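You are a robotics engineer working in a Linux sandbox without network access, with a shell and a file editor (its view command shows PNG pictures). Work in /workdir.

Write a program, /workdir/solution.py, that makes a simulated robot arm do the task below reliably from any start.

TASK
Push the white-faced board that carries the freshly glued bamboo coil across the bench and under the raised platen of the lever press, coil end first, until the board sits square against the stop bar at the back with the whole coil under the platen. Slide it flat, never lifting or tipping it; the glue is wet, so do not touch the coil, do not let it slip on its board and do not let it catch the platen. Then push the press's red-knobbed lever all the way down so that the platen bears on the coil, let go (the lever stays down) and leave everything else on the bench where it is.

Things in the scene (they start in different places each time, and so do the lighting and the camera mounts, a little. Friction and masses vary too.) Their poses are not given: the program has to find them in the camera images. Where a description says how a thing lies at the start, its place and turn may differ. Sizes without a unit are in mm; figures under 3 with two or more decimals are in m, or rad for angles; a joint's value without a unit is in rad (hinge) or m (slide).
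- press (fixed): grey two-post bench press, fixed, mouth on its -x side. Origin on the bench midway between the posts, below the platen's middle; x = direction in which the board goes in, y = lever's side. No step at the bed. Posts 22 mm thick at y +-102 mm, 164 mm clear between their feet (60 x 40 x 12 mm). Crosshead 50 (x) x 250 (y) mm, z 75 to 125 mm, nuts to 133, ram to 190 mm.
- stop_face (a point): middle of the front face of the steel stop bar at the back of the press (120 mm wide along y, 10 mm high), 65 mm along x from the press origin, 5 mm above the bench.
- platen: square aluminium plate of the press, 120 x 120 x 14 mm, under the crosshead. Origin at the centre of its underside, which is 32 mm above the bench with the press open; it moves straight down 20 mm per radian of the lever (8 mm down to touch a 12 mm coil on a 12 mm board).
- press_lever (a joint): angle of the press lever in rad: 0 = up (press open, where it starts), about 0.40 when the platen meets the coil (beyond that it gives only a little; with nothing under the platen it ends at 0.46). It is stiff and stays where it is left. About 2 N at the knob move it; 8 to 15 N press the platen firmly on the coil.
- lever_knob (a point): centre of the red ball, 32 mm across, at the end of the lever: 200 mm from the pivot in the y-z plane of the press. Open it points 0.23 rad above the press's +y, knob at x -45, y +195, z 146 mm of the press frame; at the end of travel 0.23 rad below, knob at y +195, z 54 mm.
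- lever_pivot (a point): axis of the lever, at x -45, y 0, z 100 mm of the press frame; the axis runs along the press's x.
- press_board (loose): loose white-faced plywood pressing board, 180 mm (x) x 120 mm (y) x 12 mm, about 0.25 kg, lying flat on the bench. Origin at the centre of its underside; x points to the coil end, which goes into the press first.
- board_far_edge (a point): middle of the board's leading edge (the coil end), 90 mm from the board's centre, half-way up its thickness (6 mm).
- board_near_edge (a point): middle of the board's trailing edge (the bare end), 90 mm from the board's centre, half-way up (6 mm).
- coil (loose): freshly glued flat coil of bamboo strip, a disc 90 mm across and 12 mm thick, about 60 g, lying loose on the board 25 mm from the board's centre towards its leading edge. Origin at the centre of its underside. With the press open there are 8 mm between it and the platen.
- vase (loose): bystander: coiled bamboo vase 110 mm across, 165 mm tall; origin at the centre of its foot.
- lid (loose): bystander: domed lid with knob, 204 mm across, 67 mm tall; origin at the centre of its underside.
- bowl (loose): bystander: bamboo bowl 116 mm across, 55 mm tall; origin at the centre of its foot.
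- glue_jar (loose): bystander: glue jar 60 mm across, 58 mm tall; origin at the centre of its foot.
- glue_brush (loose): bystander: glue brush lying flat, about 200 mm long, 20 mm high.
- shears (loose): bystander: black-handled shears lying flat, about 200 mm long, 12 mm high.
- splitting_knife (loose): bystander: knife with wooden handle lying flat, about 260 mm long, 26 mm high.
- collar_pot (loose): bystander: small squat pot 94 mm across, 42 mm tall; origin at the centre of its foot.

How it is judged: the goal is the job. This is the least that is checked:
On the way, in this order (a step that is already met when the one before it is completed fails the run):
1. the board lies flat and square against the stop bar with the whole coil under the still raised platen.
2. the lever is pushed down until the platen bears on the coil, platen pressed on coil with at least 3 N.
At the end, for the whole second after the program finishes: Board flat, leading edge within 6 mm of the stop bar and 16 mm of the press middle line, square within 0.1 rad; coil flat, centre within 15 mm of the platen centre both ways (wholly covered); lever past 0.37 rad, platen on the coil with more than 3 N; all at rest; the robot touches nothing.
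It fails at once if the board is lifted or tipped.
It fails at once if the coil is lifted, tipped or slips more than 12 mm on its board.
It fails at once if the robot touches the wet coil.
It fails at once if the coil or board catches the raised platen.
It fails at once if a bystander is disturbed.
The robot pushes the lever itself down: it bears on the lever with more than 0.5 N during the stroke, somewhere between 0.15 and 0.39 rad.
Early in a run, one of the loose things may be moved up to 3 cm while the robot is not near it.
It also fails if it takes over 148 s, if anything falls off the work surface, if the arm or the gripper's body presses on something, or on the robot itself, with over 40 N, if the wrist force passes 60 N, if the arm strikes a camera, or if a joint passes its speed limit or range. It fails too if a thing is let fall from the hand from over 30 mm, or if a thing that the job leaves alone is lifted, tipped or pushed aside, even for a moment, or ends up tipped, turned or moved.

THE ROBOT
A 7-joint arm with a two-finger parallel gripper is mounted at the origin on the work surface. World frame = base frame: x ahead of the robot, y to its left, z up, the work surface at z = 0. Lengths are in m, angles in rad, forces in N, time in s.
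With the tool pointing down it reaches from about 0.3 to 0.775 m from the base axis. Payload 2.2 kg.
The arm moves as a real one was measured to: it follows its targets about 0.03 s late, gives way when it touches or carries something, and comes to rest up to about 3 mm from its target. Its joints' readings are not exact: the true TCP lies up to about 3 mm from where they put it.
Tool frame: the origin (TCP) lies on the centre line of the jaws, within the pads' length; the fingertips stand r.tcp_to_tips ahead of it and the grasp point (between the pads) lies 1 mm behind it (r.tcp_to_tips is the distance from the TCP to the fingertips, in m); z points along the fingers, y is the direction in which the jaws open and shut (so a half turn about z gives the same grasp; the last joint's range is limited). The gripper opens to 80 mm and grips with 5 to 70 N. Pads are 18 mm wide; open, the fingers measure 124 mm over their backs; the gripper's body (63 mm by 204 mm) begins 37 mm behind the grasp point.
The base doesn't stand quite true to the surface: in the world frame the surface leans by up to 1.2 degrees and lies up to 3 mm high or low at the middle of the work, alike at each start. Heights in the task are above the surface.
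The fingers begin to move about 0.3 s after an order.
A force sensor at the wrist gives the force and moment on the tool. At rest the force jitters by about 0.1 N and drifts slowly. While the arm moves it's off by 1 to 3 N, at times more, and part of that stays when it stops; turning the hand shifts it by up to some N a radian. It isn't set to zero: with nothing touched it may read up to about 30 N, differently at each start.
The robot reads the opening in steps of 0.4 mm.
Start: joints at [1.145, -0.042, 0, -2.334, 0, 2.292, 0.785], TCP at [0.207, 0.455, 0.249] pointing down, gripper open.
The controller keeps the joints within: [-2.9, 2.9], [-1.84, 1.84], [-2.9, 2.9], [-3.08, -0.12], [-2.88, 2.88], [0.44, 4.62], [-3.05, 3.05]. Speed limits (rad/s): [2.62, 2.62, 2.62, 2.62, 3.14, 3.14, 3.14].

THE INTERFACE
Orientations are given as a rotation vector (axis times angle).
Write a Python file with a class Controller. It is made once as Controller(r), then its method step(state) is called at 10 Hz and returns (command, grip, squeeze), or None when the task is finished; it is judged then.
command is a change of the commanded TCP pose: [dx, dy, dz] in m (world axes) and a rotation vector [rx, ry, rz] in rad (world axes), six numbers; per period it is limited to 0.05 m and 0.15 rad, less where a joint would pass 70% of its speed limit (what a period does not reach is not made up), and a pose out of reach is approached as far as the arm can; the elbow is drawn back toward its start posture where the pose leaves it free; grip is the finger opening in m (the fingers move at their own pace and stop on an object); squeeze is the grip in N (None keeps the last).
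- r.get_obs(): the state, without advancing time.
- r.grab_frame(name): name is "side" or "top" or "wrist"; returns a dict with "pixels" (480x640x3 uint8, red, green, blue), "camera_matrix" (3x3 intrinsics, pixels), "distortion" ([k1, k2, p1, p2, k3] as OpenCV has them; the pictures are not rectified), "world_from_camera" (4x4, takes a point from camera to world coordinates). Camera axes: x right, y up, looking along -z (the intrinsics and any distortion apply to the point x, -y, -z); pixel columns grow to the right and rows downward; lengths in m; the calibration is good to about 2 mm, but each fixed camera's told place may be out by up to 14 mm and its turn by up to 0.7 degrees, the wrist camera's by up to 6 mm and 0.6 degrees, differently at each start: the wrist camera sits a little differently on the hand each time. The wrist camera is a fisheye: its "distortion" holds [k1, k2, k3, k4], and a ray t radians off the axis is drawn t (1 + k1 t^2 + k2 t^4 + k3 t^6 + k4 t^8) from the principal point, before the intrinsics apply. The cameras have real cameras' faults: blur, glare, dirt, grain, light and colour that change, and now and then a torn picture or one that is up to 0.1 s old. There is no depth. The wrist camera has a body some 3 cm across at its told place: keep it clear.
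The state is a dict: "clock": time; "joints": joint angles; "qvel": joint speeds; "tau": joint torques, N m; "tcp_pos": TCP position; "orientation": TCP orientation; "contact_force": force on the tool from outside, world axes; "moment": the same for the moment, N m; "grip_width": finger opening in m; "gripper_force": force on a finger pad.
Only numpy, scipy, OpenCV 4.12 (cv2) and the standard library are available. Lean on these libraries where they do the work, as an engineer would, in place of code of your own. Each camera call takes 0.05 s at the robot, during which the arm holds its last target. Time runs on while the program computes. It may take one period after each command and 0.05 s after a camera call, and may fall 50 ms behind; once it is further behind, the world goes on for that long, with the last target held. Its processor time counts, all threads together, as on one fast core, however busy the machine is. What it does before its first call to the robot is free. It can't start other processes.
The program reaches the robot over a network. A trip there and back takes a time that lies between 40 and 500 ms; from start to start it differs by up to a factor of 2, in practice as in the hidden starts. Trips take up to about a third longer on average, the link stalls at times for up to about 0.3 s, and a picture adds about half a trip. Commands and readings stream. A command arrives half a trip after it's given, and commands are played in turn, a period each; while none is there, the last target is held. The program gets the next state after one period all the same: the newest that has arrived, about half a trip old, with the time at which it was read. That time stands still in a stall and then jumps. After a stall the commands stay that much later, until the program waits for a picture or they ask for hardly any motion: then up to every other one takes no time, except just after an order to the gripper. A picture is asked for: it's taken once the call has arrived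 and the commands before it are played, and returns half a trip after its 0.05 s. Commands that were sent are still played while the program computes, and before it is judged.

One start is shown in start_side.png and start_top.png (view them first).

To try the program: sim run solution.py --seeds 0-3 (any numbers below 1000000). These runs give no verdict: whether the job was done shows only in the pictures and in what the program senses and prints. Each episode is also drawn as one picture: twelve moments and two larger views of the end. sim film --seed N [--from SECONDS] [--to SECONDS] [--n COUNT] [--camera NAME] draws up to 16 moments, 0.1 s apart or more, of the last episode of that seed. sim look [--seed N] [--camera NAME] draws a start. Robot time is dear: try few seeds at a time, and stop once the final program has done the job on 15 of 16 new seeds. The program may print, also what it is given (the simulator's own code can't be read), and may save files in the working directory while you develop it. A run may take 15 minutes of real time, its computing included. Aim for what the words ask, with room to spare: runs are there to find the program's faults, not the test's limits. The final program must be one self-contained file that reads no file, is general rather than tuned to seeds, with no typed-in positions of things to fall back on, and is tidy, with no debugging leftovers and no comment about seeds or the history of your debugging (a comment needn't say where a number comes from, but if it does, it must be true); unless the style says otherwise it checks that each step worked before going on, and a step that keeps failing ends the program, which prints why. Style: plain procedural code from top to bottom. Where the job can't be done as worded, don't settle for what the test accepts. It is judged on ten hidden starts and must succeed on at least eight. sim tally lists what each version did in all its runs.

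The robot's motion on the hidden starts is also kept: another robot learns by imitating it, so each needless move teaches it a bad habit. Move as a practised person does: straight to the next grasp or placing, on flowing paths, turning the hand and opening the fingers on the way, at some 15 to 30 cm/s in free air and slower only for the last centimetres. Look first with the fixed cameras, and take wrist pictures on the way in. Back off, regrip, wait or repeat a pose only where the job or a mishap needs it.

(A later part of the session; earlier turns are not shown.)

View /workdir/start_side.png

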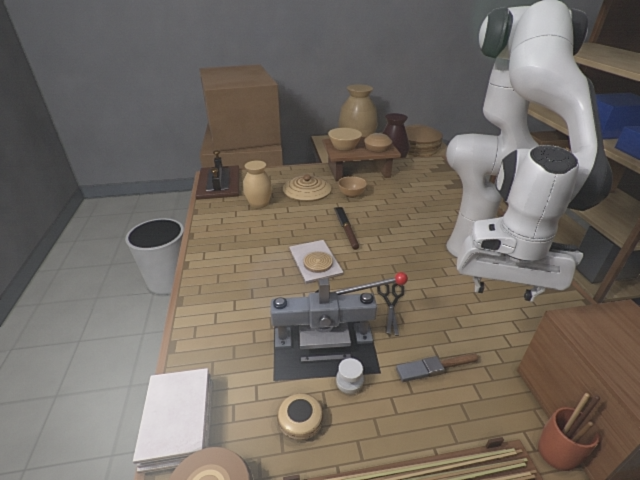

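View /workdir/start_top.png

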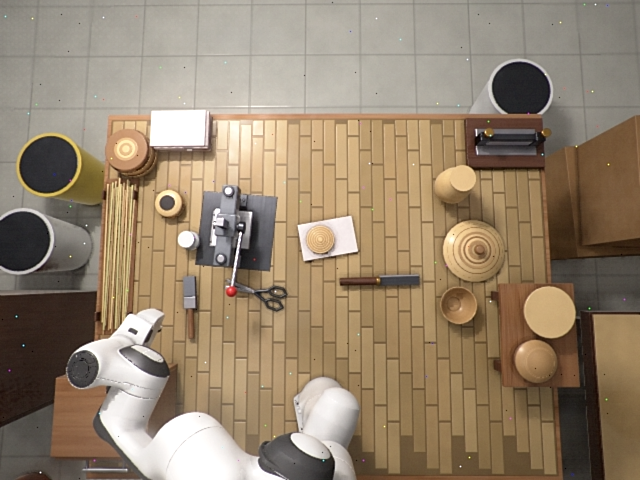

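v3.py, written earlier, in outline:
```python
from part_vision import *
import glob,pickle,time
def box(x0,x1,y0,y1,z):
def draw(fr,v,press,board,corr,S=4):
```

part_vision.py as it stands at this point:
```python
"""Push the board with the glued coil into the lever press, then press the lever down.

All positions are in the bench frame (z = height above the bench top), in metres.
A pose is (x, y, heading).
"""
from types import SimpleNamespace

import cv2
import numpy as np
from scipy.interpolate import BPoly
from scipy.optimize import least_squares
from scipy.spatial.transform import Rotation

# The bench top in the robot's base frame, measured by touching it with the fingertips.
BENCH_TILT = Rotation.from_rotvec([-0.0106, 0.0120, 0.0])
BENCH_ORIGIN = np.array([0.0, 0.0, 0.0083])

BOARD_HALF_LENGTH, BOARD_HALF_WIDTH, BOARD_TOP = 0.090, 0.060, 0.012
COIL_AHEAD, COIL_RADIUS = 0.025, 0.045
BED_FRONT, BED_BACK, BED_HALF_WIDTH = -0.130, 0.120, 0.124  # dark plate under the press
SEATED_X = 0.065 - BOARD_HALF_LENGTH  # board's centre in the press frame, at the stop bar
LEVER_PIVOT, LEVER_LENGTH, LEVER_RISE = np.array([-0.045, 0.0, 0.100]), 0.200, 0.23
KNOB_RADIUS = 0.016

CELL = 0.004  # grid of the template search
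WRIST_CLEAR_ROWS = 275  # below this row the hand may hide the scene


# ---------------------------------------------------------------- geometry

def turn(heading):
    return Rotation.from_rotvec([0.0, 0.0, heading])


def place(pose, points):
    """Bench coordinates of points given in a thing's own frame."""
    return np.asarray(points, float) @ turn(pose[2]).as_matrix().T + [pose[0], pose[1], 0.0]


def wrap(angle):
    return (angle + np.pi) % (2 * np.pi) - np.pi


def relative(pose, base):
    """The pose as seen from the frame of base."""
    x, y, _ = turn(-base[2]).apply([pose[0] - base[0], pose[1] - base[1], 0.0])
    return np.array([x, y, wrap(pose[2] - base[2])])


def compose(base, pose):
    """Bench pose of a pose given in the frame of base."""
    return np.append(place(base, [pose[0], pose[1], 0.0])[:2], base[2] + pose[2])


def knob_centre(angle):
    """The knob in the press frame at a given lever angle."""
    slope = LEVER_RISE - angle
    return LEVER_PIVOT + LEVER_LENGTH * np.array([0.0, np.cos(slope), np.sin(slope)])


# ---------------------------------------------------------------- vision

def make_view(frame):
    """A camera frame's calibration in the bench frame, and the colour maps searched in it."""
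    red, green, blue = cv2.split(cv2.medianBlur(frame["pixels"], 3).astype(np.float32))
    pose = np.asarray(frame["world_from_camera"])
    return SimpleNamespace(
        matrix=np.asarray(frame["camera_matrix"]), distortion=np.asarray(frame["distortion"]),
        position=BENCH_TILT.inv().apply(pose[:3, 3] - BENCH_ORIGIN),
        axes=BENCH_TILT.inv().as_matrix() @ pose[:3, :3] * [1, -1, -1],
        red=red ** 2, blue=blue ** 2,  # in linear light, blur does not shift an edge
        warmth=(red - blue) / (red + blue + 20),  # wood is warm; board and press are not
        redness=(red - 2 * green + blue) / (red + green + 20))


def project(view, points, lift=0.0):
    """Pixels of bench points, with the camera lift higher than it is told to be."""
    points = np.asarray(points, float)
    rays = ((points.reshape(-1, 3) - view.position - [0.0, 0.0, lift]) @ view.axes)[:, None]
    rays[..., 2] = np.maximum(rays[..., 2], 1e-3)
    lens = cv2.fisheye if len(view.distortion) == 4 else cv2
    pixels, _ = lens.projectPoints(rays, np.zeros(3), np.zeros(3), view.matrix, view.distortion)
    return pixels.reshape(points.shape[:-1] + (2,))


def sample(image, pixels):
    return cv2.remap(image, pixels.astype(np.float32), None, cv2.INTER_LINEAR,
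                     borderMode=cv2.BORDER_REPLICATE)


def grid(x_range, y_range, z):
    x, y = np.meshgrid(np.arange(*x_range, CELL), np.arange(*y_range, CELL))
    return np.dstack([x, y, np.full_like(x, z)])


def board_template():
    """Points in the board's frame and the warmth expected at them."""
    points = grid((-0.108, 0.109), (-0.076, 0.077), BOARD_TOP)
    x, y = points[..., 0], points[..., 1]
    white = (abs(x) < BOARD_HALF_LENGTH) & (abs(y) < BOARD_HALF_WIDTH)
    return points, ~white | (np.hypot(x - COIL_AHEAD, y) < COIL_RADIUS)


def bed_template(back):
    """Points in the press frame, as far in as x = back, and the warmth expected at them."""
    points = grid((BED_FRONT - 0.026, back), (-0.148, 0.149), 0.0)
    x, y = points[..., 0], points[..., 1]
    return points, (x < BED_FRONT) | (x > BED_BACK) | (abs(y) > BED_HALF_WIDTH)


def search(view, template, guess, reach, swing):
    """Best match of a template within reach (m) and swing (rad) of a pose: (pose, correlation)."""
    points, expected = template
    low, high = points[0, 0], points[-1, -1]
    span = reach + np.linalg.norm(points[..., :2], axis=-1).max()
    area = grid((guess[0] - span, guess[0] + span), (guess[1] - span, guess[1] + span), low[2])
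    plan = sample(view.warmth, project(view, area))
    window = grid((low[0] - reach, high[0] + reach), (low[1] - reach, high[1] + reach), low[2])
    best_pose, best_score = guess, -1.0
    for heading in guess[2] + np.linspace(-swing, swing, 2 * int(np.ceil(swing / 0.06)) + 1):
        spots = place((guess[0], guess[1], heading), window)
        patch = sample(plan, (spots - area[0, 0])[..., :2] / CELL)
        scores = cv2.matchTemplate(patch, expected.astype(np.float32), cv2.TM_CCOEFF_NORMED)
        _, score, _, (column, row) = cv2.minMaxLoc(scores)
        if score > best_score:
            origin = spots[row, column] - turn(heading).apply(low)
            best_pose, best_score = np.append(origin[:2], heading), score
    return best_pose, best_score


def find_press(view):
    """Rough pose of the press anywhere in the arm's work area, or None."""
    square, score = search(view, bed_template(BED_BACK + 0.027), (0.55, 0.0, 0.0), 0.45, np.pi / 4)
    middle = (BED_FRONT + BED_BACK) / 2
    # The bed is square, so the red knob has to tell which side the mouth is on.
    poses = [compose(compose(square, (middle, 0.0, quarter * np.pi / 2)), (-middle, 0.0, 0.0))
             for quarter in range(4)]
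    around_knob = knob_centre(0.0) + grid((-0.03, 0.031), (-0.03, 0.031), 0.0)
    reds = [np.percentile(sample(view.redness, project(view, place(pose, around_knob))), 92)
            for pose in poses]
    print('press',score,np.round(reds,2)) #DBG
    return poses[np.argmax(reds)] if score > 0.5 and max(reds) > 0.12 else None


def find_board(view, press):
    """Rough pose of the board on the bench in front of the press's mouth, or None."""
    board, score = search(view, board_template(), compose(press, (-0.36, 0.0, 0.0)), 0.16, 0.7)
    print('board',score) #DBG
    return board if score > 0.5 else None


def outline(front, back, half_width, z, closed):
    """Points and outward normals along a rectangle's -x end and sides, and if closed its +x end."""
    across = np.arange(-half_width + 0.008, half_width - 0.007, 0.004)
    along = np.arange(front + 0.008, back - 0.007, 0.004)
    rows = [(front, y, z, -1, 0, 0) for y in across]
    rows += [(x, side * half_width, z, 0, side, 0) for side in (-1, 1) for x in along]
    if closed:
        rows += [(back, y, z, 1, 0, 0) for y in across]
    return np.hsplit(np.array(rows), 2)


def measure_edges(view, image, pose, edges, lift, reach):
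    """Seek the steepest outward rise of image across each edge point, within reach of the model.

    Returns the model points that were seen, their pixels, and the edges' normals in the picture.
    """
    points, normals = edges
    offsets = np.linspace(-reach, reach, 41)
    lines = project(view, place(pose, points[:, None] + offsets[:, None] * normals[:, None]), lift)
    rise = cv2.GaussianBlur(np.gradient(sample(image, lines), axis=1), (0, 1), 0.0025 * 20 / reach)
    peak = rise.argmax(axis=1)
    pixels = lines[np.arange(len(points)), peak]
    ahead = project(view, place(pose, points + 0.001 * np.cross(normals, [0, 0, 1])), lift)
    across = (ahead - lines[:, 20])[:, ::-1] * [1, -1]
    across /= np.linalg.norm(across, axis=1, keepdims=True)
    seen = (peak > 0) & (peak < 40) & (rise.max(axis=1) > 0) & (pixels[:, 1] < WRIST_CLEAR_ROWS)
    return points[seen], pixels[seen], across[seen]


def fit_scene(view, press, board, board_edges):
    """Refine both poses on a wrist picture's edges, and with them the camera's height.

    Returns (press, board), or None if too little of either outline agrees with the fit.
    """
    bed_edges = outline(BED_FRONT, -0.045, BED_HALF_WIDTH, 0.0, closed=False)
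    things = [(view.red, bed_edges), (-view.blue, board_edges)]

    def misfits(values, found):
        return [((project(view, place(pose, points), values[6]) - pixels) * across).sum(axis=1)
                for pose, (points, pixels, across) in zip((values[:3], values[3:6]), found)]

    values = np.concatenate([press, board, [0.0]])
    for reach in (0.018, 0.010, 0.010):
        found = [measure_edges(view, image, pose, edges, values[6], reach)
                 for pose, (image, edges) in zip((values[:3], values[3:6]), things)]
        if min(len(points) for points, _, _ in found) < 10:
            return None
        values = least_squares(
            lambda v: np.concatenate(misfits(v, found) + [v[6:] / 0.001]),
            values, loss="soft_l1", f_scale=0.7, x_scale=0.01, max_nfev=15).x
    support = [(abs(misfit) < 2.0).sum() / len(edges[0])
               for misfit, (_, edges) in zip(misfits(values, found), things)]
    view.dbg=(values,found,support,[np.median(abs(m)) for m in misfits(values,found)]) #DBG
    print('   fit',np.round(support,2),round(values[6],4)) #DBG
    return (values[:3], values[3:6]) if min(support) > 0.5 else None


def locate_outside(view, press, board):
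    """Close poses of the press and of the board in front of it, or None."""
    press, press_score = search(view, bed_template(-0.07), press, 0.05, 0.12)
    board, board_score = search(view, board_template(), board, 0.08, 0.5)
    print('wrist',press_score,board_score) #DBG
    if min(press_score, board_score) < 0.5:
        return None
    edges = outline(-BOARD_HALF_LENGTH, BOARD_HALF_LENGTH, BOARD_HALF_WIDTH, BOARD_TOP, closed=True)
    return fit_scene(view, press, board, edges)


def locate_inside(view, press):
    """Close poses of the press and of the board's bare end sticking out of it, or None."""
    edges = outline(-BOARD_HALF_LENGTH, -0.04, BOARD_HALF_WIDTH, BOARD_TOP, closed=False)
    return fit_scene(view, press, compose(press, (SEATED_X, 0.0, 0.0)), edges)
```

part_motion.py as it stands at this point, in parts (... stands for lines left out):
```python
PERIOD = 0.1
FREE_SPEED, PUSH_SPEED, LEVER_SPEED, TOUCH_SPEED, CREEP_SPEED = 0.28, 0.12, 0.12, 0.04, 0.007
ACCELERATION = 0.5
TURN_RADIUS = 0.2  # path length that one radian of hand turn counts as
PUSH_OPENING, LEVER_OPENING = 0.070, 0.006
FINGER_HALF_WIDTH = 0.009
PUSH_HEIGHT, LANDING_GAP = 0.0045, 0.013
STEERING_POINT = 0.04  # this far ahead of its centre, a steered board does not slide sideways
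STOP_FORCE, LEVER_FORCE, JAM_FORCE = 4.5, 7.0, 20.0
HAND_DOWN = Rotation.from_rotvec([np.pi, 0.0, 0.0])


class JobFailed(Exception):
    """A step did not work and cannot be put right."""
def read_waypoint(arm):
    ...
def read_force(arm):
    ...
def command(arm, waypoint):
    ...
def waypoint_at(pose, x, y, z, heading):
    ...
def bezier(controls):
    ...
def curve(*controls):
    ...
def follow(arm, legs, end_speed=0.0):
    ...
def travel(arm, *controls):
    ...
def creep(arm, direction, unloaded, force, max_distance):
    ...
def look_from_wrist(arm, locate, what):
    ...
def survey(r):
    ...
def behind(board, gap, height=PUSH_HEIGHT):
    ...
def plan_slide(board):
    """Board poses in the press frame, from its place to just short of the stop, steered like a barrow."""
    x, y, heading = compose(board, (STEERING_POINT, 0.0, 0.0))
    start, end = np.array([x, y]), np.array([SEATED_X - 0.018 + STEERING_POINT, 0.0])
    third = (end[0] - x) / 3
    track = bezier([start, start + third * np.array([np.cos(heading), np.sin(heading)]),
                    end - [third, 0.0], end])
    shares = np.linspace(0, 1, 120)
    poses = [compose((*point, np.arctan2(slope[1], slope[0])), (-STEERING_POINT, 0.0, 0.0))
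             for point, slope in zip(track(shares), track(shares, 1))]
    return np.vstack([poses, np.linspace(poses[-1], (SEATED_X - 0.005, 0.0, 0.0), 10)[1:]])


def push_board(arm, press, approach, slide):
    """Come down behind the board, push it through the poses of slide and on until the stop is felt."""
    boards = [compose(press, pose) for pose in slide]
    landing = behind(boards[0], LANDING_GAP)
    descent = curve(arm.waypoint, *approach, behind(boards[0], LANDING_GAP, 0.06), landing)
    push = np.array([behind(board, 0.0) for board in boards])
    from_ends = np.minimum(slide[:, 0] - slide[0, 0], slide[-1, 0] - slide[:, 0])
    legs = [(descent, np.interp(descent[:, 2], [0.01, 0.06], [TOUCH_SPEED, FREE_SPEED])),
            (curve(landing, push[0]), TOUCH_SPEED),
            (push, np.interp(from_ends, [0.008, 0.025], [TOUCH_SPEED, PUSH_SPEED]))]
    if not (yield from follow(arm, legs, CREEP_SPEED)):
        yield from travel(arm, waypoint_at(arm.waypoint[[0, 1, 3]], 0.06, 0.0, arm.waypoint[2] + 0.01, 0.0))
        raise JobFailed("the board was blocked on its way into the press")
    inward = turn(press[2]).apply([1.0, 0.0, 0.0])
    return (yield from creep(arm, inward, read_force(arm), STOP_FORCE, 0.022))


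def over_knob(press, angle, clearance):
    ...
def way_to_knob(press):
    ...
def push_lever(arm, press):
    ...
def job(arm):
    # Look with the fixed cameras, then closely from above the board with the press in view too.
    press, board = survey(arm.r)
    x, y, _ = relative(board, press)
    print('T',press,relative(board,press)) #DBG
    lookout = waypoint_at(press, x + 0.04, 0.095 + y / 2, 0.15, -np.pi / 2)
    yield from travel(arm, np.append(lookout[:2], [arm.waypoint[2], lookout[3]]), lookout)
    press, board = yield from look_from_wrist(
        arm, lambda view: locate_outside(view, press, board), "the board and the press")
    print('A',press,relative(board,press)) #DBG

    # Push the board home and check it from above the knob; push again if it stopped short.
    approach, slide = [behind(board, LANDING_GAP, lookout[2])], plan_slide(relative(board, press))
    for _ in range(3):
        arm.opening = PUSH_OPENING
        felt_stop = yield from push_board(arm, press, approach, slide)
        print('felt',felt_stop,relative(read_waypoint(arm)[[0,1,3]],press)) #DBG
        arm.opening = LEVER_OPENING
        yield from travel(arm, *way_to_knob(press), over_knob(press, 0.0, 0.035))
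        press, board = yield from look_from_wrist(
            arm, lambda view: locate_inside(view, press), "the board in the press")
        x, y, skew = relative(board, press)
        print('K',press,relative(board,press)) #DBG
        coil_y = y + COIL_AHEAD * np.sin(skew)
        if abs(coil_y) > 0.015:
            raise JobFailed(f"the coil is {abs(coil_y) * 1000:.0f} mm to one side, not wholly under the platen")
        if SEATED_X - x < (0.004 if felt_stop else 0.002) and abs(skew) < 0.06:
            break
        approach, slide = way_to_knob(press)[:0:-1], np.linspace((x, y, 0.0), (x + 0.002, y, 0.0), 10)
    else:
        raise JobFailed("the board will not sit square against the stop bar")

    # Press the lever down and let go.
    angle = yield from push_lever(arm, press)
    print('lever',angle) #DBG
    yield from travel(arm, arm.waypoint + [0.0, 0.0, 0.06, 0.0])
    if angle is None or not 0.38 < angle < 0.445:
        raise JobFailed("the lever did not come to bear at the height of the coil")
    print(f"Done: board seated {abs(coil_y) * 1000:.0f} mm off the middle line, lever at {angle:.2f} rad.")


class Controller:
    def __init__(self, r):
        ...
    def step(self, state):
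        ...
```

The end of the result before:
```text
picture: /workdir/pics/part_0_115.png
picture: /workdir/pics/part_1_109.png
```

```bash
cd /workdir; cat > v7.py <<'E'
import part_vision as pv, pickle,glob,io,contextlib,numpy as np
from part_vision import *
np.set_printoptions(precision=4,suppress=True,linewidth=170)
def mk(F,mode):
    v=make_view(F)
    if mode==1: v.red=v.red-v.blue
    if mode==2: v.red=np.sqrt(v.red)-np.sqrt(v.blue)
    return v
for f in sorted(glob.glob('data/r_*.pk')):
    log,fr=pickle.load(open(f,'rb')); o=[]
    with contextlib.redirect_stdout(io.StringIO()):
        v=make_view(fr[0][1]); P=find_press(v); B=find_board(v,P)
        pv.WRIST_CLEAR_ROWS=999; Pt,Bt=fit_scene(v,P,B,outline(-.09,.09,.06,.012,True)); pv.WRIST_CLEAR_ROWS=275
        o.append(f'top {Pt} {relative(Bt,Pt)}')
        hand=[l[2] for l in log if l[2][2]<.007]; 
        for mode in(0,1,2):
            v=mk(fr[1][1],mode); locate_outside(v,P,B); a=v.dbg; v=mk(fr[-1][1],mode); locate_inside(v,a[0][:3]); k=v.dbg
            c=max(relative(h[[0,1,3]],a[0][:3])[0] for h in hand)
            o.append(f'  {mode} dyawA {a[0][2]-Pt[2]:+.3f} dyawK {k[0][2]-Pt[2]:+.3f} A {relative(a[0][3:6],a[0][:3])} KinA {relative(k[0][:3],a[0][:3])[:2]} K {relative(k[0][3:6],k[0][:3])} {np.round(a[2]+k[2],2)} contact {c:.4f}')
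    print('\n'.join(o))
E
python3 v7.py
```

View /workdir/pics/part_0_115.png

View /workdir/pics/part_1_109.png

```text
top [0.5884 0.3665 1.3188] [-0.3066 -0.0396 -0.3347]
  0 dyawA -0.009 dyawK +0.005 A [-0.3066 -0.0402 -0.3263] KinA [0.0004 0.0059] K [-0.0251  0.0019 -0.0033] [0.71 1.   1.   1.  ] contact -0.1205
  1 dyawA -0.000 dyawK +0.007 A [-0.3077 -0.0386 -0.3349] KinA [-0.0002  0.0048] K [-0.0254  0.0018 -0.0036] [0.72 1.   1.   1.  ] contact -0.1213
  2 dyawA -0.023 dyawK +0.005 A [-0.3116 -0.0445 -0.3118] KinA [-0.0051  0.0044] K [-0.027   0.0011 -0.0032] [0.75 1.   0.99 1.  ] contact -0.1262
top [0.5898 0.3226 1.4607] [-0.3231 -0.0357  0.3494]
  0 dyawA +0.000 dyawK +0.009 A [-0.3257 -0.0371  0.359 ] KinA [0.0016 0.0007] K [-0.0256 -0.0003 -0.0112] [0.64 1.   0.99 1.  ] contact -0.1235
  1 dyawA +0.008 dyawK +0.013 A [-0.3285 -0.0343  0.3511] KinA [0.0003 0.001 ] K [-0.0268 -0.0004 -0.0138] [0.62 1.   0.93 1.  ] contact -0.1260
  2 dyawA +0.004 dyawK +0.019 A [-0.3342 -0.0379  0.3557] KinA [-0.0052 -0.0016] K [-0.0285 -0.0022 -0.0211] [0.77 1.   0.98 1.  ] contact -0.1318
top [0.5541 0.2379 1.4828] [-0.3592 -0.0322 -0.0615]
  0 dyawA +0.011 dyawK -0.007 A [-0.3624 -0.0298 -0.0676] KinA [-0.0021 -0.0007] K [-0.0248  0.0022  0.0057] [0.96 1.   0.99 1.  ] contact -0.1247
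  1 dyawA +0.014 dyawK -0.006 A [-0.3624 -0.0291 -0.07  ] KinA [-0.0013 -0.001 ] K [-0.0256  0.0022  0.0064] [0.98 1.   0.95 1.  ] contact -0.1246
  2 dyawA +0.005 dyawK -0.006 A [-0.3676 -0.0308 -0.0622] KinA [-0.0057 -0.0007] K [-0.0273  0.0022  0.0044] [0.98 0.98 0.92 1.  ] contact -0.1300
top [0.6529 0.222  1.5261] [-0.3227  0.0048  0.019 ]
  0 dyawA +0.011 dyawK -0.010 A [-0.3252  0.0078  0.0094] KinA [-0.0019  0.0005] K [-0.0238  0.0003  0.0154] [0.99 1.   0.99 1.  ] contact -0.1250
  1 dyawA +0.006 dyawK -0.005 A [-0.3255  0.0065  0.0147] KinA [-0.0011  0.0013] K [-0.0249 -0.0001  0.0104] [0.97 1.   0.99 1.  ] contact -0.1253
  2 dyawA +0.001 dyawK -0.004 A [-0.3302  0.0047  0.0209] KinA [-0.0048  0.0012] K [-0.0262 -0.0008  0.0081] [1. 1. 1. 1.] contact -0.1298
top [0.5318 0.257  1.3773] [-0.3179 -0.0261 -0.0029]
  0 dyawA +0.020 dyawK -0.028 A [-0.3192 -0.0189 -0.0241] KinA [-0.0027 -0.0028] K [-0.0247  0.0018  0.0276] [0.96 1.   0.85 0.91] contact -0.1167
  1 dyawA +0.008 dyawK -0.018 A [-0.3199 -0.0219 -0.0116] KinA [-0.0011 -0.0013] K [-0.0271  0.002   0.0188] [0.94 1.   0.95 0.91] contact -0.1176
  2 dyawA -0.009 dyawK -0.029 A [-0.3247 -0.0257  0.0057] KinA [-0.006  -0.0016] K [-0.0276  0.0036  0.03  ] [0.73 1.   1.   0.96] contact -0.1228
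```

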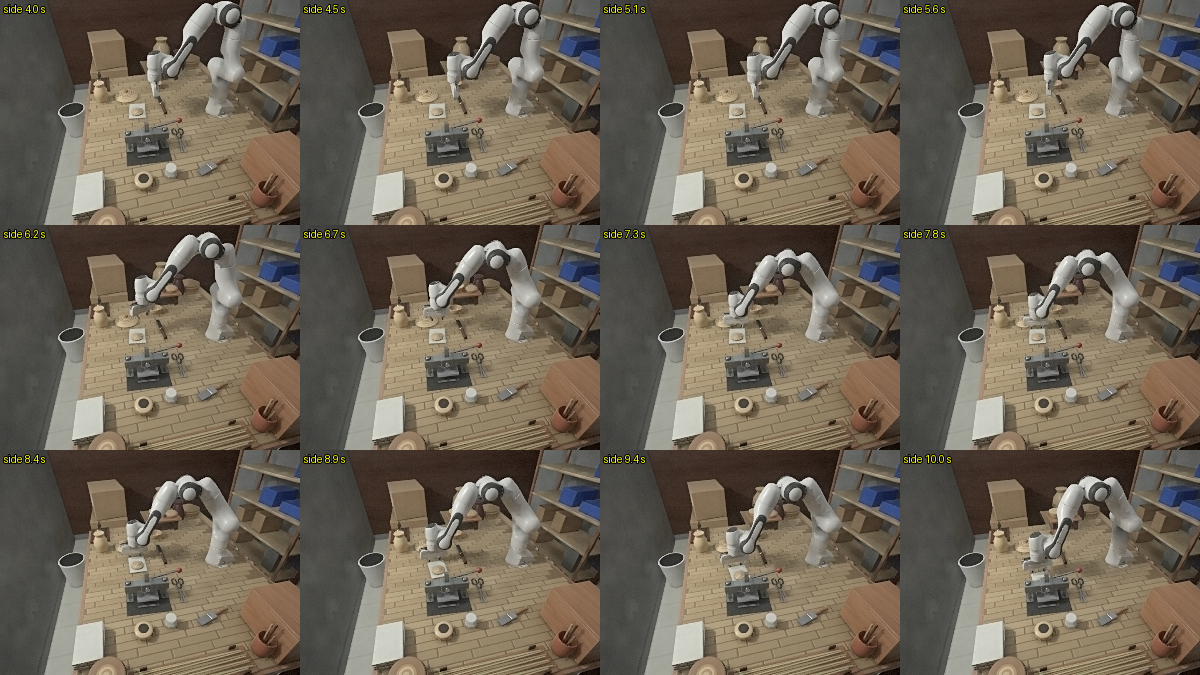

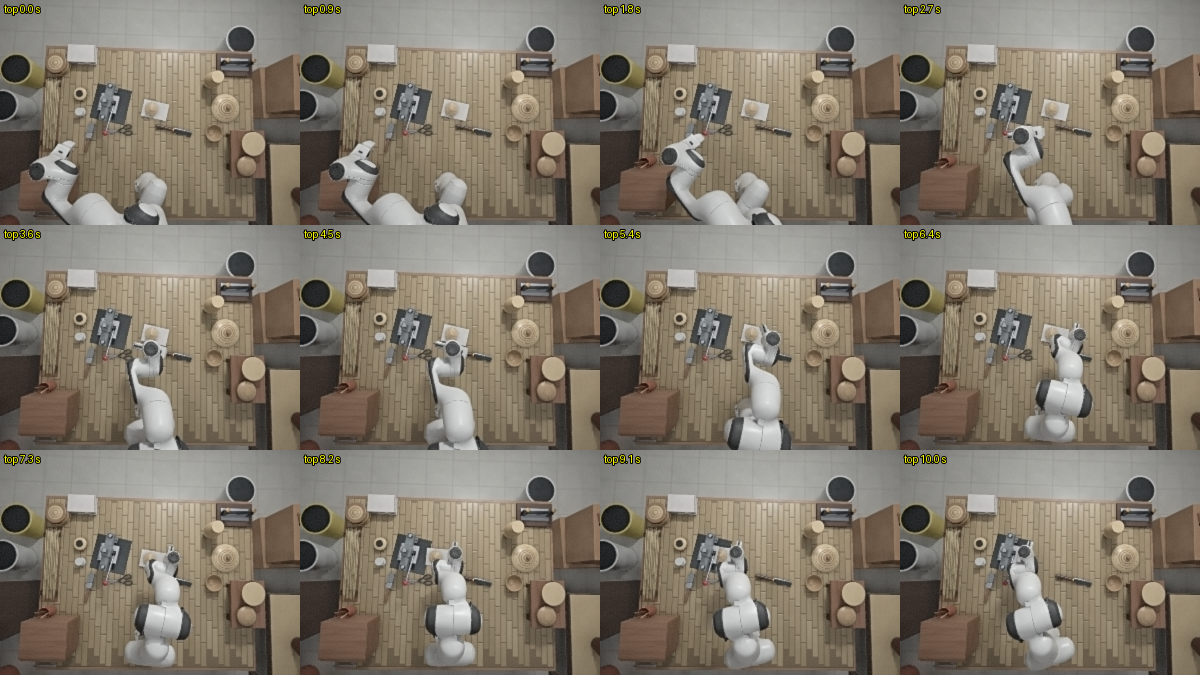

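```bash
cd /workdir; python3 - <<'E'
s=open('part_vision.py').read()
s=s.replace("        red=red ** 2, blue=blue ** 2,  # in linear light, blur does not shift an edge\n",
"        wood=red ** 2 - blue ** 2, blue=blue ** 2,  # in linear light, blur does not shift an edge\n")
s=s.replace("(view.red, bed_edges)","(view.wood, bed_edges)")
s=s.replace("    seen = (peak > 0) & (peak < 40) & (rise.max(axis=1) > 0) & (pixels[:, 1] < WRIST_CLEAR_ROWS)",
"    strong = rise.max(axis=1) > 0.3 * abs(np.median(rise.max(axis=1)))\n    seen = strong & (peak > 0) & (peak < 40) & (pixels[:, 1] < WRIST_CLEAR_ROWS)")
s=s.replace("min(support) > 0.5","min(support) > 0.4")
open('part_vision.py','w').write(s)
s=open('part_motion.py').read()
s=s.replace("(0.004 if felt_stop else 0.002)","(0.005 if felt_stop else 0.003)").replace("STOP_FORCE, 0.022","STOP_FORCE, 0.025")
open('part_motion.py','w').write(s)
E
cat part_vision.py part_motion.py part_debug.py > dev.py
sed 's/(SEATED_X - 0.005, 0.0, 0.0), 10/(SEATED_X - 0.017, 0.0, 0.0), 10/; s/^    inward = turn(press\[2\]).*/&\n    if len(slide) > 20: return True/' dev.py | sed 's/SEATED_X - 0.017/SEATED_X - 0.011/' > dev_short.py
sim run dev_short.py --seeds 200; sim run dev.py --seeds 201-208 | grep -v -e drawn -e 'press 0' -e 'board 0' -e printed
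```

```text
seed 200: ran (28.48 s, 0.16 s of it while the program computed)
  peaks (forces smoothed over 0.04 s; joint_speed as a share of its limit): {'wrist_N': 8.56, 'joint_speed': 0.39}
  printed:
    press 0.9127448797225952 [-0.03  0.47 -0.01  0.02]
    board 0.9050354361534119
    T [0.6841 0.1694 1.3464] [-0.3228  0.0077 -0.1167]
    wrist 0.9581918716430664 0.9150468111038208
       fit [0.96 1.  ] 0.0038
    A [0.6876 0.1852 1.3443] [-0.3206 -0.0015 -0.0882]
    felt True [-0.1518 -0.0009 -3.1316]
       fit [0.99 0.8 ] -0.0003
    K [0.69   0.1858 1.3331] [-0.0324  0.0025  0.001 ]
    felt True [-0.1269  0.0025 -3.1412]
       fit [0.98 0.64] -0.0006
    K [0.6903 0.1865 1.331 ] [-0.0288 -0.0054 -0.1184]
    felt True [-0.1278 -0.005  -3.1416]
       fit [0.99 0.64] -0.0002
    K [0.6903 0.1862 1.3305] [-0.0283 -0.0049 -0.1111]
    Stopped: the board will not sit square against the stop bar.
    r_1799214585.602
seed 200 drawn, picture: /workdir/pics/film_18_200.png
1 run
seed 201: ran (21.57 s, 0.17 s of it while the program computed)
  peaks (forces smoothed over 0.04 s; joint_speed as a share of its limit): {'wrist_N': 14.66, 'joint_speed': 0.31}
    T [0.6134 0.2479 1.4025] [-0.3456 -0.016   0.35  ]
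    wrist 0.9453604221343994 0.9166350364685059
       fit [0.98 0.99] 0.004
    A [0.6104 0.2405 1.4362] [-0.3432 -0.0105  0.3129]
    felt True [-0.1216  0.0001  3.1407]
       fit [0.99 1.  ] 0.001
    K [0.6078 0.2409 1.4321] [-0.0251 -0.0034 -0.0127]
    lever 0.4105647846720738
    Done: board seated 4 mm off the middle line, lever at 0.41 rad.
    r_1799214605.039
seed 202: ran (19.02 s, 0.15 s of it while the program computed)
  peaks (forces smoothed over 0.04 s; joint_speed as a share of its limit): {'wrist_N': 11.8, 'joint_speed': 0.31}
    T [0.6379 0.2709 1.4586] [-0.3426 -0.0041  0.2333]
    wrist 0.9505761861801147 0.9369416832923889
       fit [1.   0.92] 0.0037
    A [0.6199 0.2796 1.467 ] [-0.3392 -0.0078  0.2305]
    felt True [-0.1257  0.0002  3.1399]
       fit [0.99 1.  ] -0.0008
    K [0.6202 0.2811 1.462 ] [-0.0252  0.0046  0.0118]
    lever 0.40944518246411477
    Done: board seated 5 mm off the middle line, lever at 0.41 rad.
    r_1799214603.654
seed 203: ran (21.65 s, 0.17 s of it while the program computed)
  peaks (forces smoothed over 0.04 s; joint_speed as a share of its limit): {'wrist_N': 17.45, 'joint_speed': 0.31}
    T [0.5591 0.2513 1.3464] [-0.3426  0.023  -0.0583]
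    wrist 0.945135235786438 0.9403659701347351
       fit [0.96 0.93] 0.0064
    A [0.5579 0.2292 1.3573] [-0.3377  0.0227 -0.0499]
    felt True [-0.1218  0.      3.14  ]
       fit [0.98 1.  ] 0.0038
    K [0.5582 0.2299 1.3435] [-0.025   0.0006  0.0021]
    lever 0.40995084040063284
    Done: board seated 1 mm off the middle line, lever at 0.41 rad.
    r_1799214605.212
seed 204: ran (19.71 s, 0.16 s of it while the program computed)
  peaks (forces smoothed over 0.04 s; joint_speed as a share of its limit): {'wrist_N': 12.44, 'joint_speed': 0.36}
    T [0.5538 0.3715 1.3464] [-0.3595 -0.0204 -0.175 ]
    wrist 0.9029436707496643 0.9288172125816345
       fit [0.92 1.  ] 0.0048
    A [0.5339 0.3862 1.3465] [-0.3618 -0.0278 -0.1509]
    felt True [-0.1272 -0.     -3.1412]
       fit [0.94 1.  ] 0.0044
    K [0.5331 0.3855 1.353 ] [-0.025   0.0009 -0.001 ]
    lever 0.4096958499986839
    Done: board seated 1 mm off the middle line, lever at 0.41 rad.
    r_1799214603.794
seed 205: ran (20.67 s, 0.1 s of it while the program computed)
  peaks (forces smoothed over 0.04 s; joint_speed as a share of its limit): {'wrist_N': 12.51, 'joint_speed': 0.33}
    T [0.6399 0.1918 1.3464] [-0.3328 -0.0207 -0.2917]
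    wrist 0.95955890417099 0.8813768029212952
       fit [0.98 0.93] 0.0003
    A [0.6413 0.1911 1.3422] [-0.3315 -0.0293 -0.2914]
    felt True [-0.1253  0.0003  3.1405]
       fit [0.99 1.  ] -0.0029
    K [0.6402 0.1907 1.3327] [-0.0251 -0.0009  0.0028]
    lever 0.408658679250804
    Done: board seated 1 mm off the middle line, lever at 0.41 rad.
    r_1799214620.713
seed 206: ran (19.75 s, 0.15 s of it while the program computed)
  peaks (forces smoothed over 0.04 s; joint_speed as a share of its limit): {'wrist_N': 13.94, 'joint_speed': 0.31}
    T [0.6199 0.1759 1.3464] [-0.2991 -0.036   0.2917]
    wrist 0.9112846255302429 0.9078294038772583
       fit [0.88 0.99] 0.0037
    A [0.6239 0.1758 1.3699] [-0.2984 -0.0342  0.2668]
    felt True [-0.1242  0.0002  3.141 ]
       fit [0.95 1.  ] 0.0011
    K [0.6243 0.1766 1.3768] [-0.0251  0.0036  0.0021]
    lever 0.4103537427415479
    Done: board seated 4 mm off the middle line, lever at 0.41 rad.
    r_1799214619.989
seed 207: ran (20.95 s, 0.16 s of it while the program computed)
  peaks (forces smoothed over 0.04 s; joint_speed as a share of its limit): {'wrist_N': 16.15, 'joint_speed': 0.32}
    T [0.65   0.1767 1.4025] [-0.3048 -0.0105 -0.1167]
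    wrist 0.9534565806388855 0.9157931804656982
       fit [0.75 1.  ] 0.0012
    A [0.6683 0.1808 1.4121] [-0.3013 -0.0097 -0.1372]
    felt True [-0.1249 -0.0003 -3.1403]
       fit [0.84 1.  ] -0.0023
    K [0.6658 0.1822 1.4091] [-0.0242 -0.0028 -0.0036]
    lever 0.4101438186960449
    Done: board seated 3 mm off the middle line, lever at 0.41 rad.
    r_1799214622.434
seed 208: ran (22.05 s, 0.17 s of it while the program computed)
  peaks (forces smoothed over 0.04 s; joint_speed as a share of its limit): {'wrist_N': 14.44, 'joint_speed': 0.3}
    T [0.6098 0.3459 1.4025] [-0.2934  0.0158  0.35  ]
    wrist 0.9437696933746338 0.8627635836601257
       fit [0.81 0.99] -0.0024
    A [0.6099 0.3467 1.4131] [-0.2955  0.0145  0.3194]
    felt True [-0.1188 -0.0006 -3.1403]
       fit [0.86 1.  ] -0.0027
    K [0.6083 0.3467 1.4083] [-0.0243 -0.0078  0.0058]
    lever 0.4104088613462473
    Done: board seated 8 mm off the middle line, lever at 0.41 rad.
    r_1799214623.622
8 run
```

```bash
cd /workdir; cat > v8.py <<'E'
import sys
from v3 import *
ims=[]
for name,idx in[('r_1799214585.602',[2,3,4]),('r_1799214623.622',[2])]:
    log,fr=pickle.load(open(f'data/{name}.pk','rb'))
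    v=make_view(fr[0][1]); P=find_press(v); B=find_board(v,P); res=locate_outside(make_view(fr[1][1]),P,B)
    for i in idx:
        F=fr[i][1]; v=make_view(F); locate_inside(v,res[0]); val=v.dbg[0]
        im=draw(F,v,val[:3],val[3:6],val[6],4)
        for pts,pix,_ in v.dbg[1]:
            for p in pix: cv2.circle(im,tuple(((p+.5)*4).astype(int).tolist()),2,(255,0,0),-1)
        ims.append(im[130:830,800:1700])
cv2.imwrite('m.png',np.vstack([np.hstack(ims[i:i+2]) for i in range(0,len(ims),2)]))
E
python3 v8.py >/dev/null
```

View /workdir/m.png

View /workdir/pics/film_18_200.png

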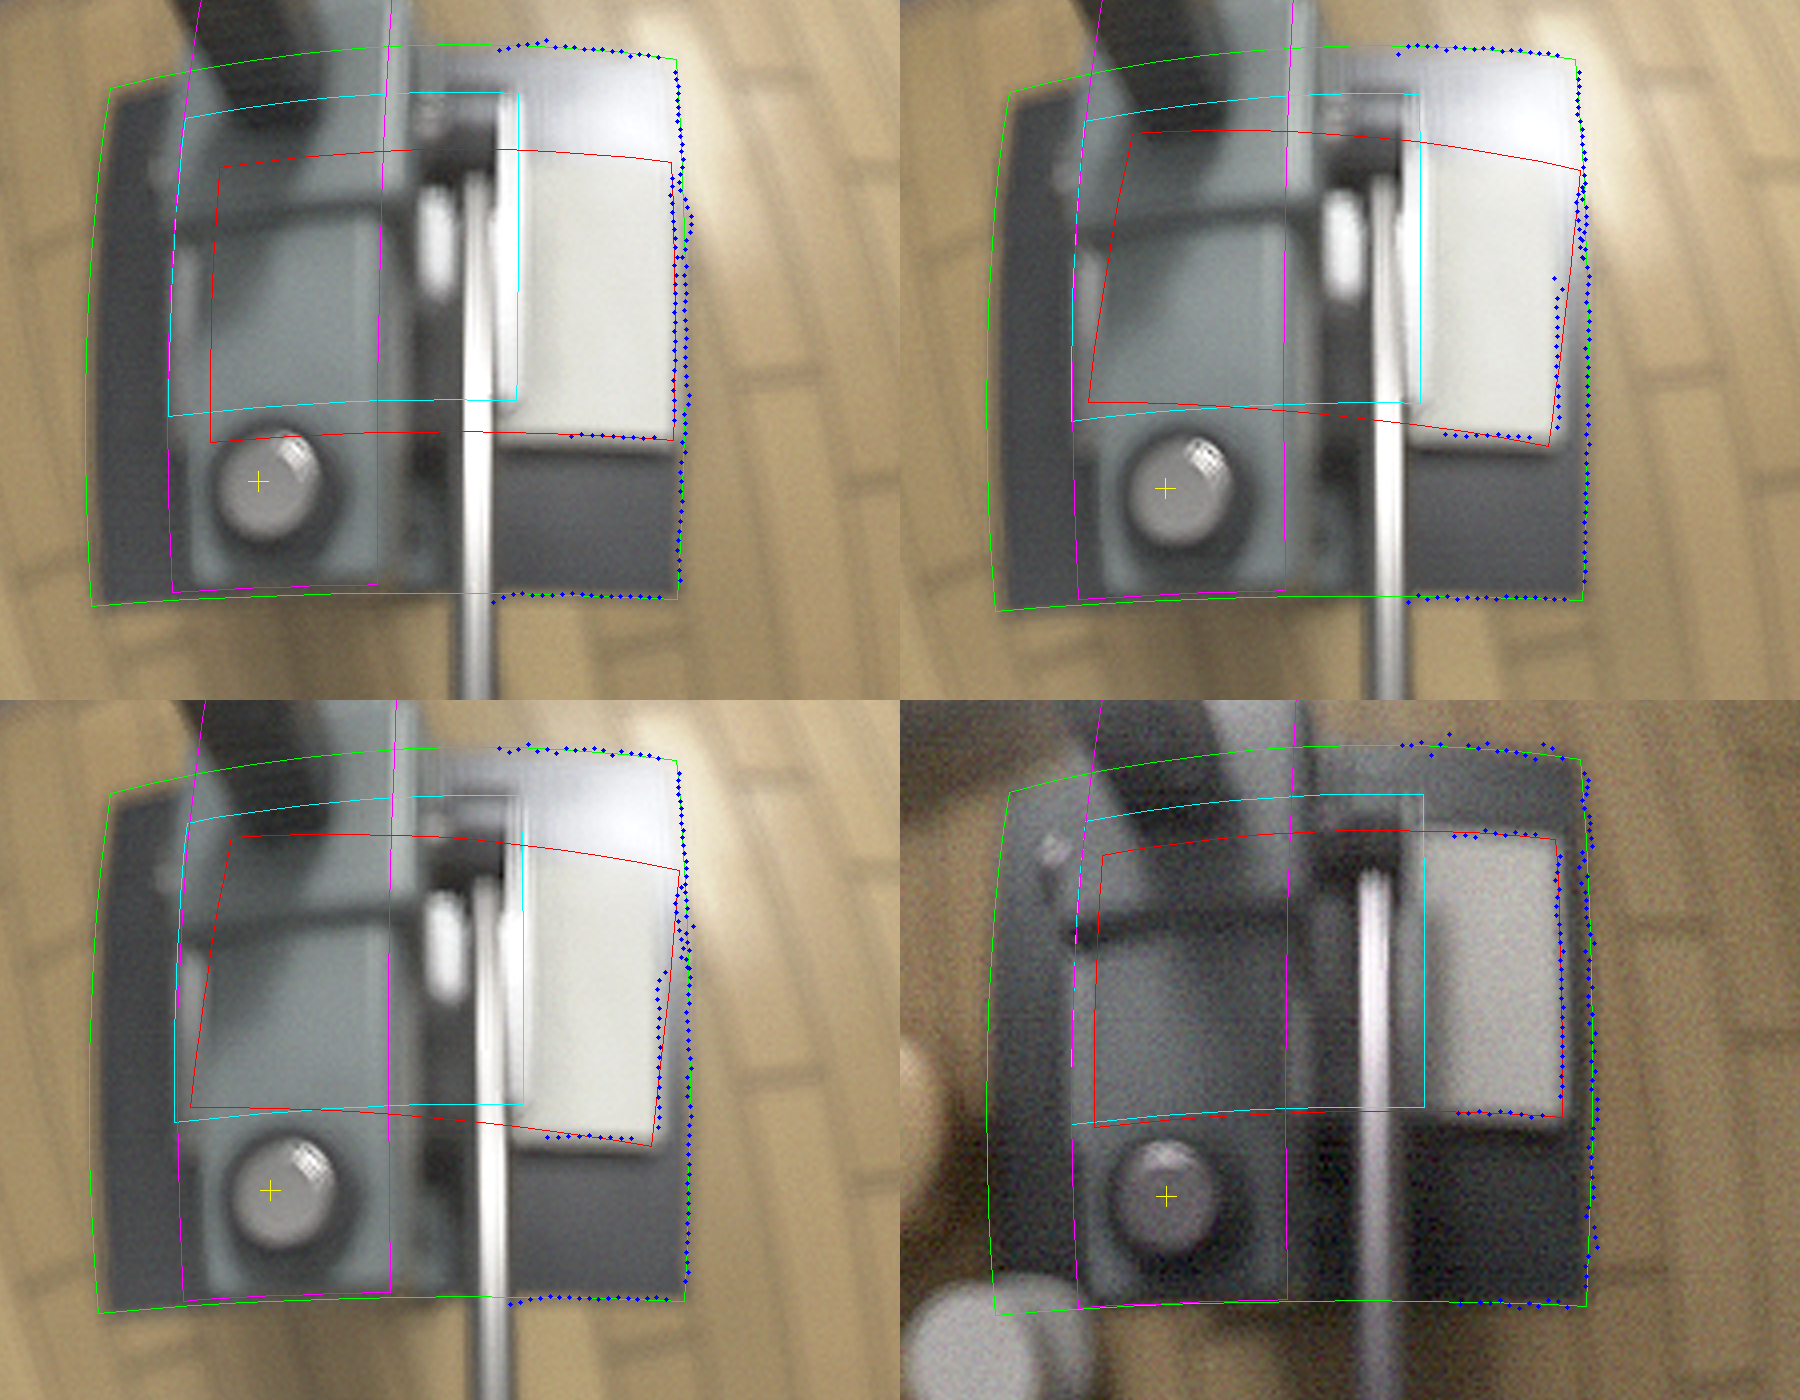

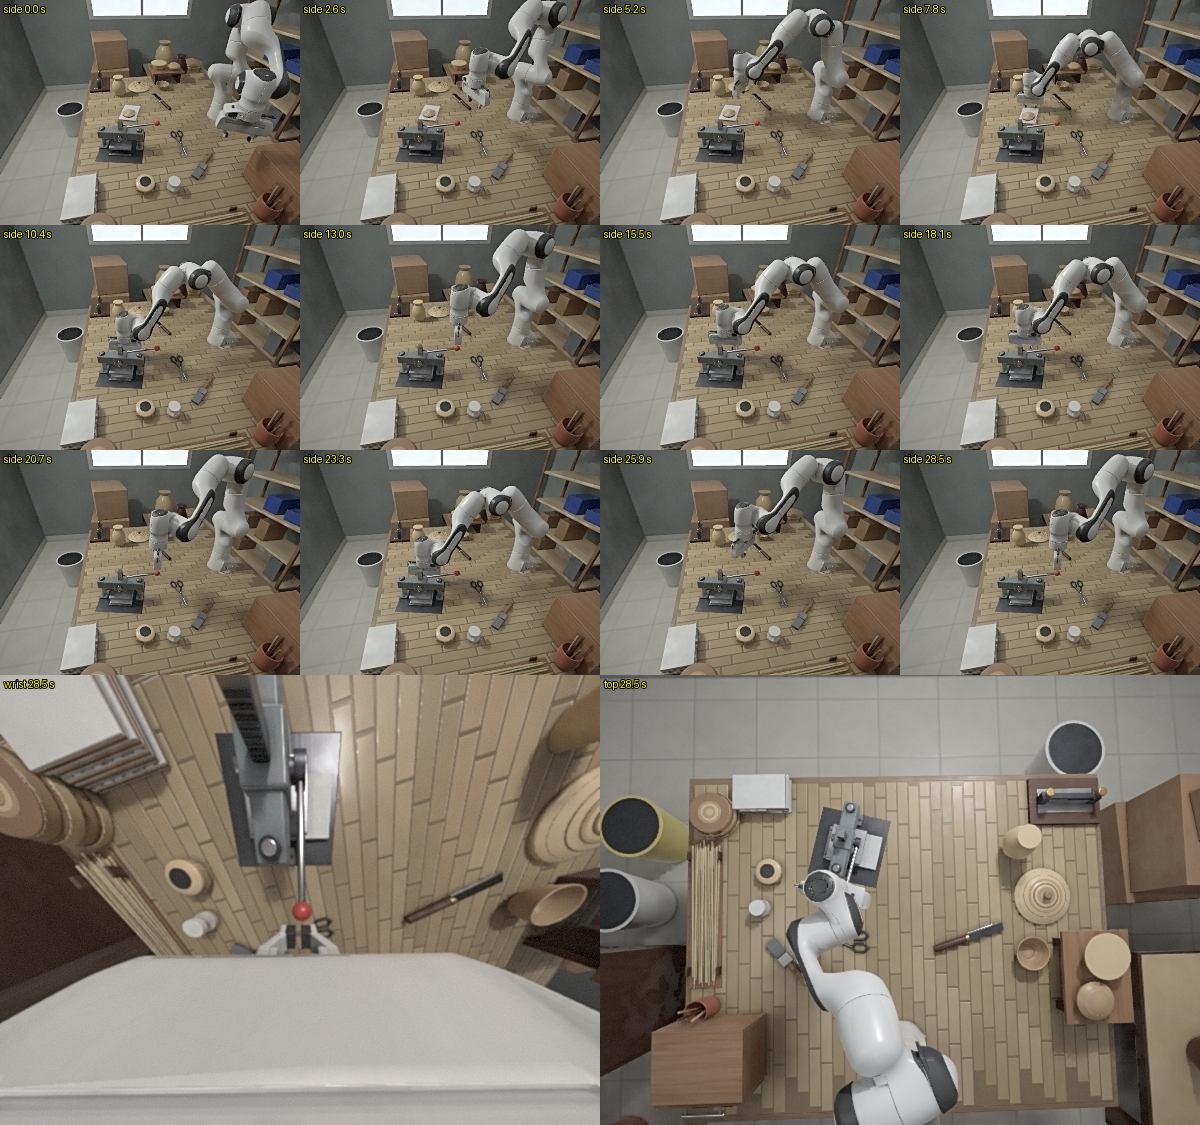

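```bash
cd /workdir; python3 - <<'E'
s=open('part_vision.py').read()
a=s.index("def locate_inside")
s=s[:a]+'''def locate_inside(view, press):
    """Close poses of the press and of the board's bare end sticking out of it, or None."""
    points, normals = outline(-BOARD_HALF_LENGTH, -0.04, BOARD_HALF_WIDTH, BOARD_TOP, closed=False)
    # Glare can make one side of the bed as white as the board: use the half on the darker side.
    flanks = [grid((-0.115, -0.08), (y - 0.008, y + 0.009), 0.0) for y in (-0.09, 0.09)]
    right, left = (sample(view.blue, project(view, place(press, flank))).mean() for flank in flanks)
    half = points[:, 1] * np.sign(right - left) > -0.005
    return fit_scene(view, press, compose(press, (SEATED_X, 0.0, 0.0)), (points[half], normals[half]))
'''
open('part_vision.py','w').write(s)
s=open('part_motion.py').read()
s=s.replace('''    x, y, heading = compose(board, (STEERING_POINT, 0.0, 0.0))
''','''    lead_in = np.linspace(board, compose(board, (LEAD_IN, 0.0, 0.0)), 8)
    x, y, heading = compose(lead_in[-1], (STEERING_POINT, 0.0, 0.0))
''')
s=s.replace("return np.vstack([poses, np","return np.vstack([lead_in[:-1], poses, np")
s=s.replace("STEERING_POINT = 0.04 ","LEAD_IN = 0.007  # pushed straight, so that both fingers bear on the board before it is steered\nSTEERING_POINT = 0.04 ")
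s=s.replace("    for _ in range(3):\n        arm.opening","    felt_before = False\n    for _ in range(3):\n        arm.opening")
a=s.index("        coil_y = y +"); b=s.index("    else:\n        raise JobFailed(\"the board will")
s=s[:a]+'''        offset = y - 0.065 * np.sin(skew)  # taken at the bare end, which is the part in view
        if abs(offset) > 0.015:
            raise JobFailed(f"the board is {abs(offset) * 1000:.0f} mm to one side, the coil not wholly covered")
        looks_seated = SEATED_X - x < (0.005 if felt_stop else 0.003) and abs(skew) < 0.08
        if looks_seated or (felt_stop and felt_before):
            break
        felt_before = felt_stop
        approach, slide = way_to_knob(press)[:0:-1], np.linspace((x, offset, 0.0), (x + 0.002, offset, 0.0), 10)
'''+s[b:]
s=s.replace("abs(coil_y)","abs(offset)")
open('part_motion.py','w').write(s)
E
cat > v9.py <<'E'
import pickle,glob,io,contextlib,numpy as np
from part_vision import *
np.set_printoptions(precision=4,suppress=True,linewidth=170)
for f in sorted(glob.glob('data/r_*.pk')):
    log,fr=pickle.load(open(f,'rb')); o=[]
    with contextlib.redirect_stdout(io.StringIO()):
        v=make_view(fr[0][1]); P=find_press(v); B=find_board(v,P); P,B=locate_outside(make_view(fr[1][1]),P,B)
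        for n,F in fr[2:]:
            if F['world_from_camera'][2,3]<.27: continue
            v=make_view(F); r=locate_inside(v,P); q=relative(r[1],r[0]); o.append(f'{q} off {q[1]-.065*q[2]:+.4f} {np.round(v.dbg[2],2)}')
    K=[l for l in log if l[3]==len(fr)]; fz=np.array([l[0]['contact_force'][2] for l in K]); z=[l[2][2] for l in log if l[1][2]<.0046 and l[2][2]<.0075]
    print(f[-10:-3],' | '.join(o),'leverF',(fz.max()-fz[0]).round(1),'z',np.round([min(z),np.median(z)],4))
E
python3 v9.py
```

```text
354.977 [-0.0253  0.0024  0.0027] off +0.0023 [0.93 0.96] leverF 9.6 z [0.0041 0.0053]
374.344 [-0.0264  0.0004 -0.0029] off +0.0006 [0.87 1.  ] leverF 10.9 z [0.0038 0.0053]
494.742 [-0.0254  0.0019  0.0091] off +0.0014 [0.95 1.  ] leverF 16.1 z [0.004  0.0043]
495.548 [-0.0247 -0.0005  0.0121] off -0.0013 [0.99 1.  ] leverF 14.1 z [0.0039 0.0048]
513.868 [-0.0269  0.0012  0.0253] off -0.0004 [0.95 1.  ] leverF 12.2 z [0.0042 0.0052]
585.602 [-0.0322  0.003   0.0071] off +0.0026 [0.99 1.  ] | [-0.0241  0.0027  0.0098] off +0.0021 [0.98 1.  ] | [-0.0241  0.0025  0.0057] off +0.0022 [0.99 1.  ] leverF 0.0 z [0.0041 0.0051]
603.654 [-0.0251  0.0043  0.0135] off +0.0034 [0.99 1.  ] leverF 11.2 z [0.0038 0.0052]
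603.794 [-0.0249  0.0011  0.0032] off +0.0009 [0.94 1.  ] leverF 12.1 z [0.0048 0.0054]
605.039 [-0.0254 -0.0047 -0.0211] off -0.0033 [0.99 1.  ] leverF 13.7 z [0.0037 0.0053]
605.212 [-0.0248  0.0011  0.0098] off +0.0005 [0.98 1.  ] leverF 16.3 z [0.0041 0.0053]
619.989 [-0.0258  0.0014 -0.0183] off +0.0026 [0.95 1.  ] leverF 12.8 z [0.0038 0.0041]
620.713 [-0.025  -0.0011  0.0048] off -0.0014 [0.99 1.  ] leverF 11.7 z [0.004  0.0052]
622.434 [-0.0241 -0.0027  0.0033] off -0.0029 [0.85 1.  ] leverF 14.5 z [0.004 0.005]
623.622 [-0.0245 -0.0083 -0.0022] off -0.0081 [0.86 1.  ] leverF 13.5 z [0.004  0.0054]
```

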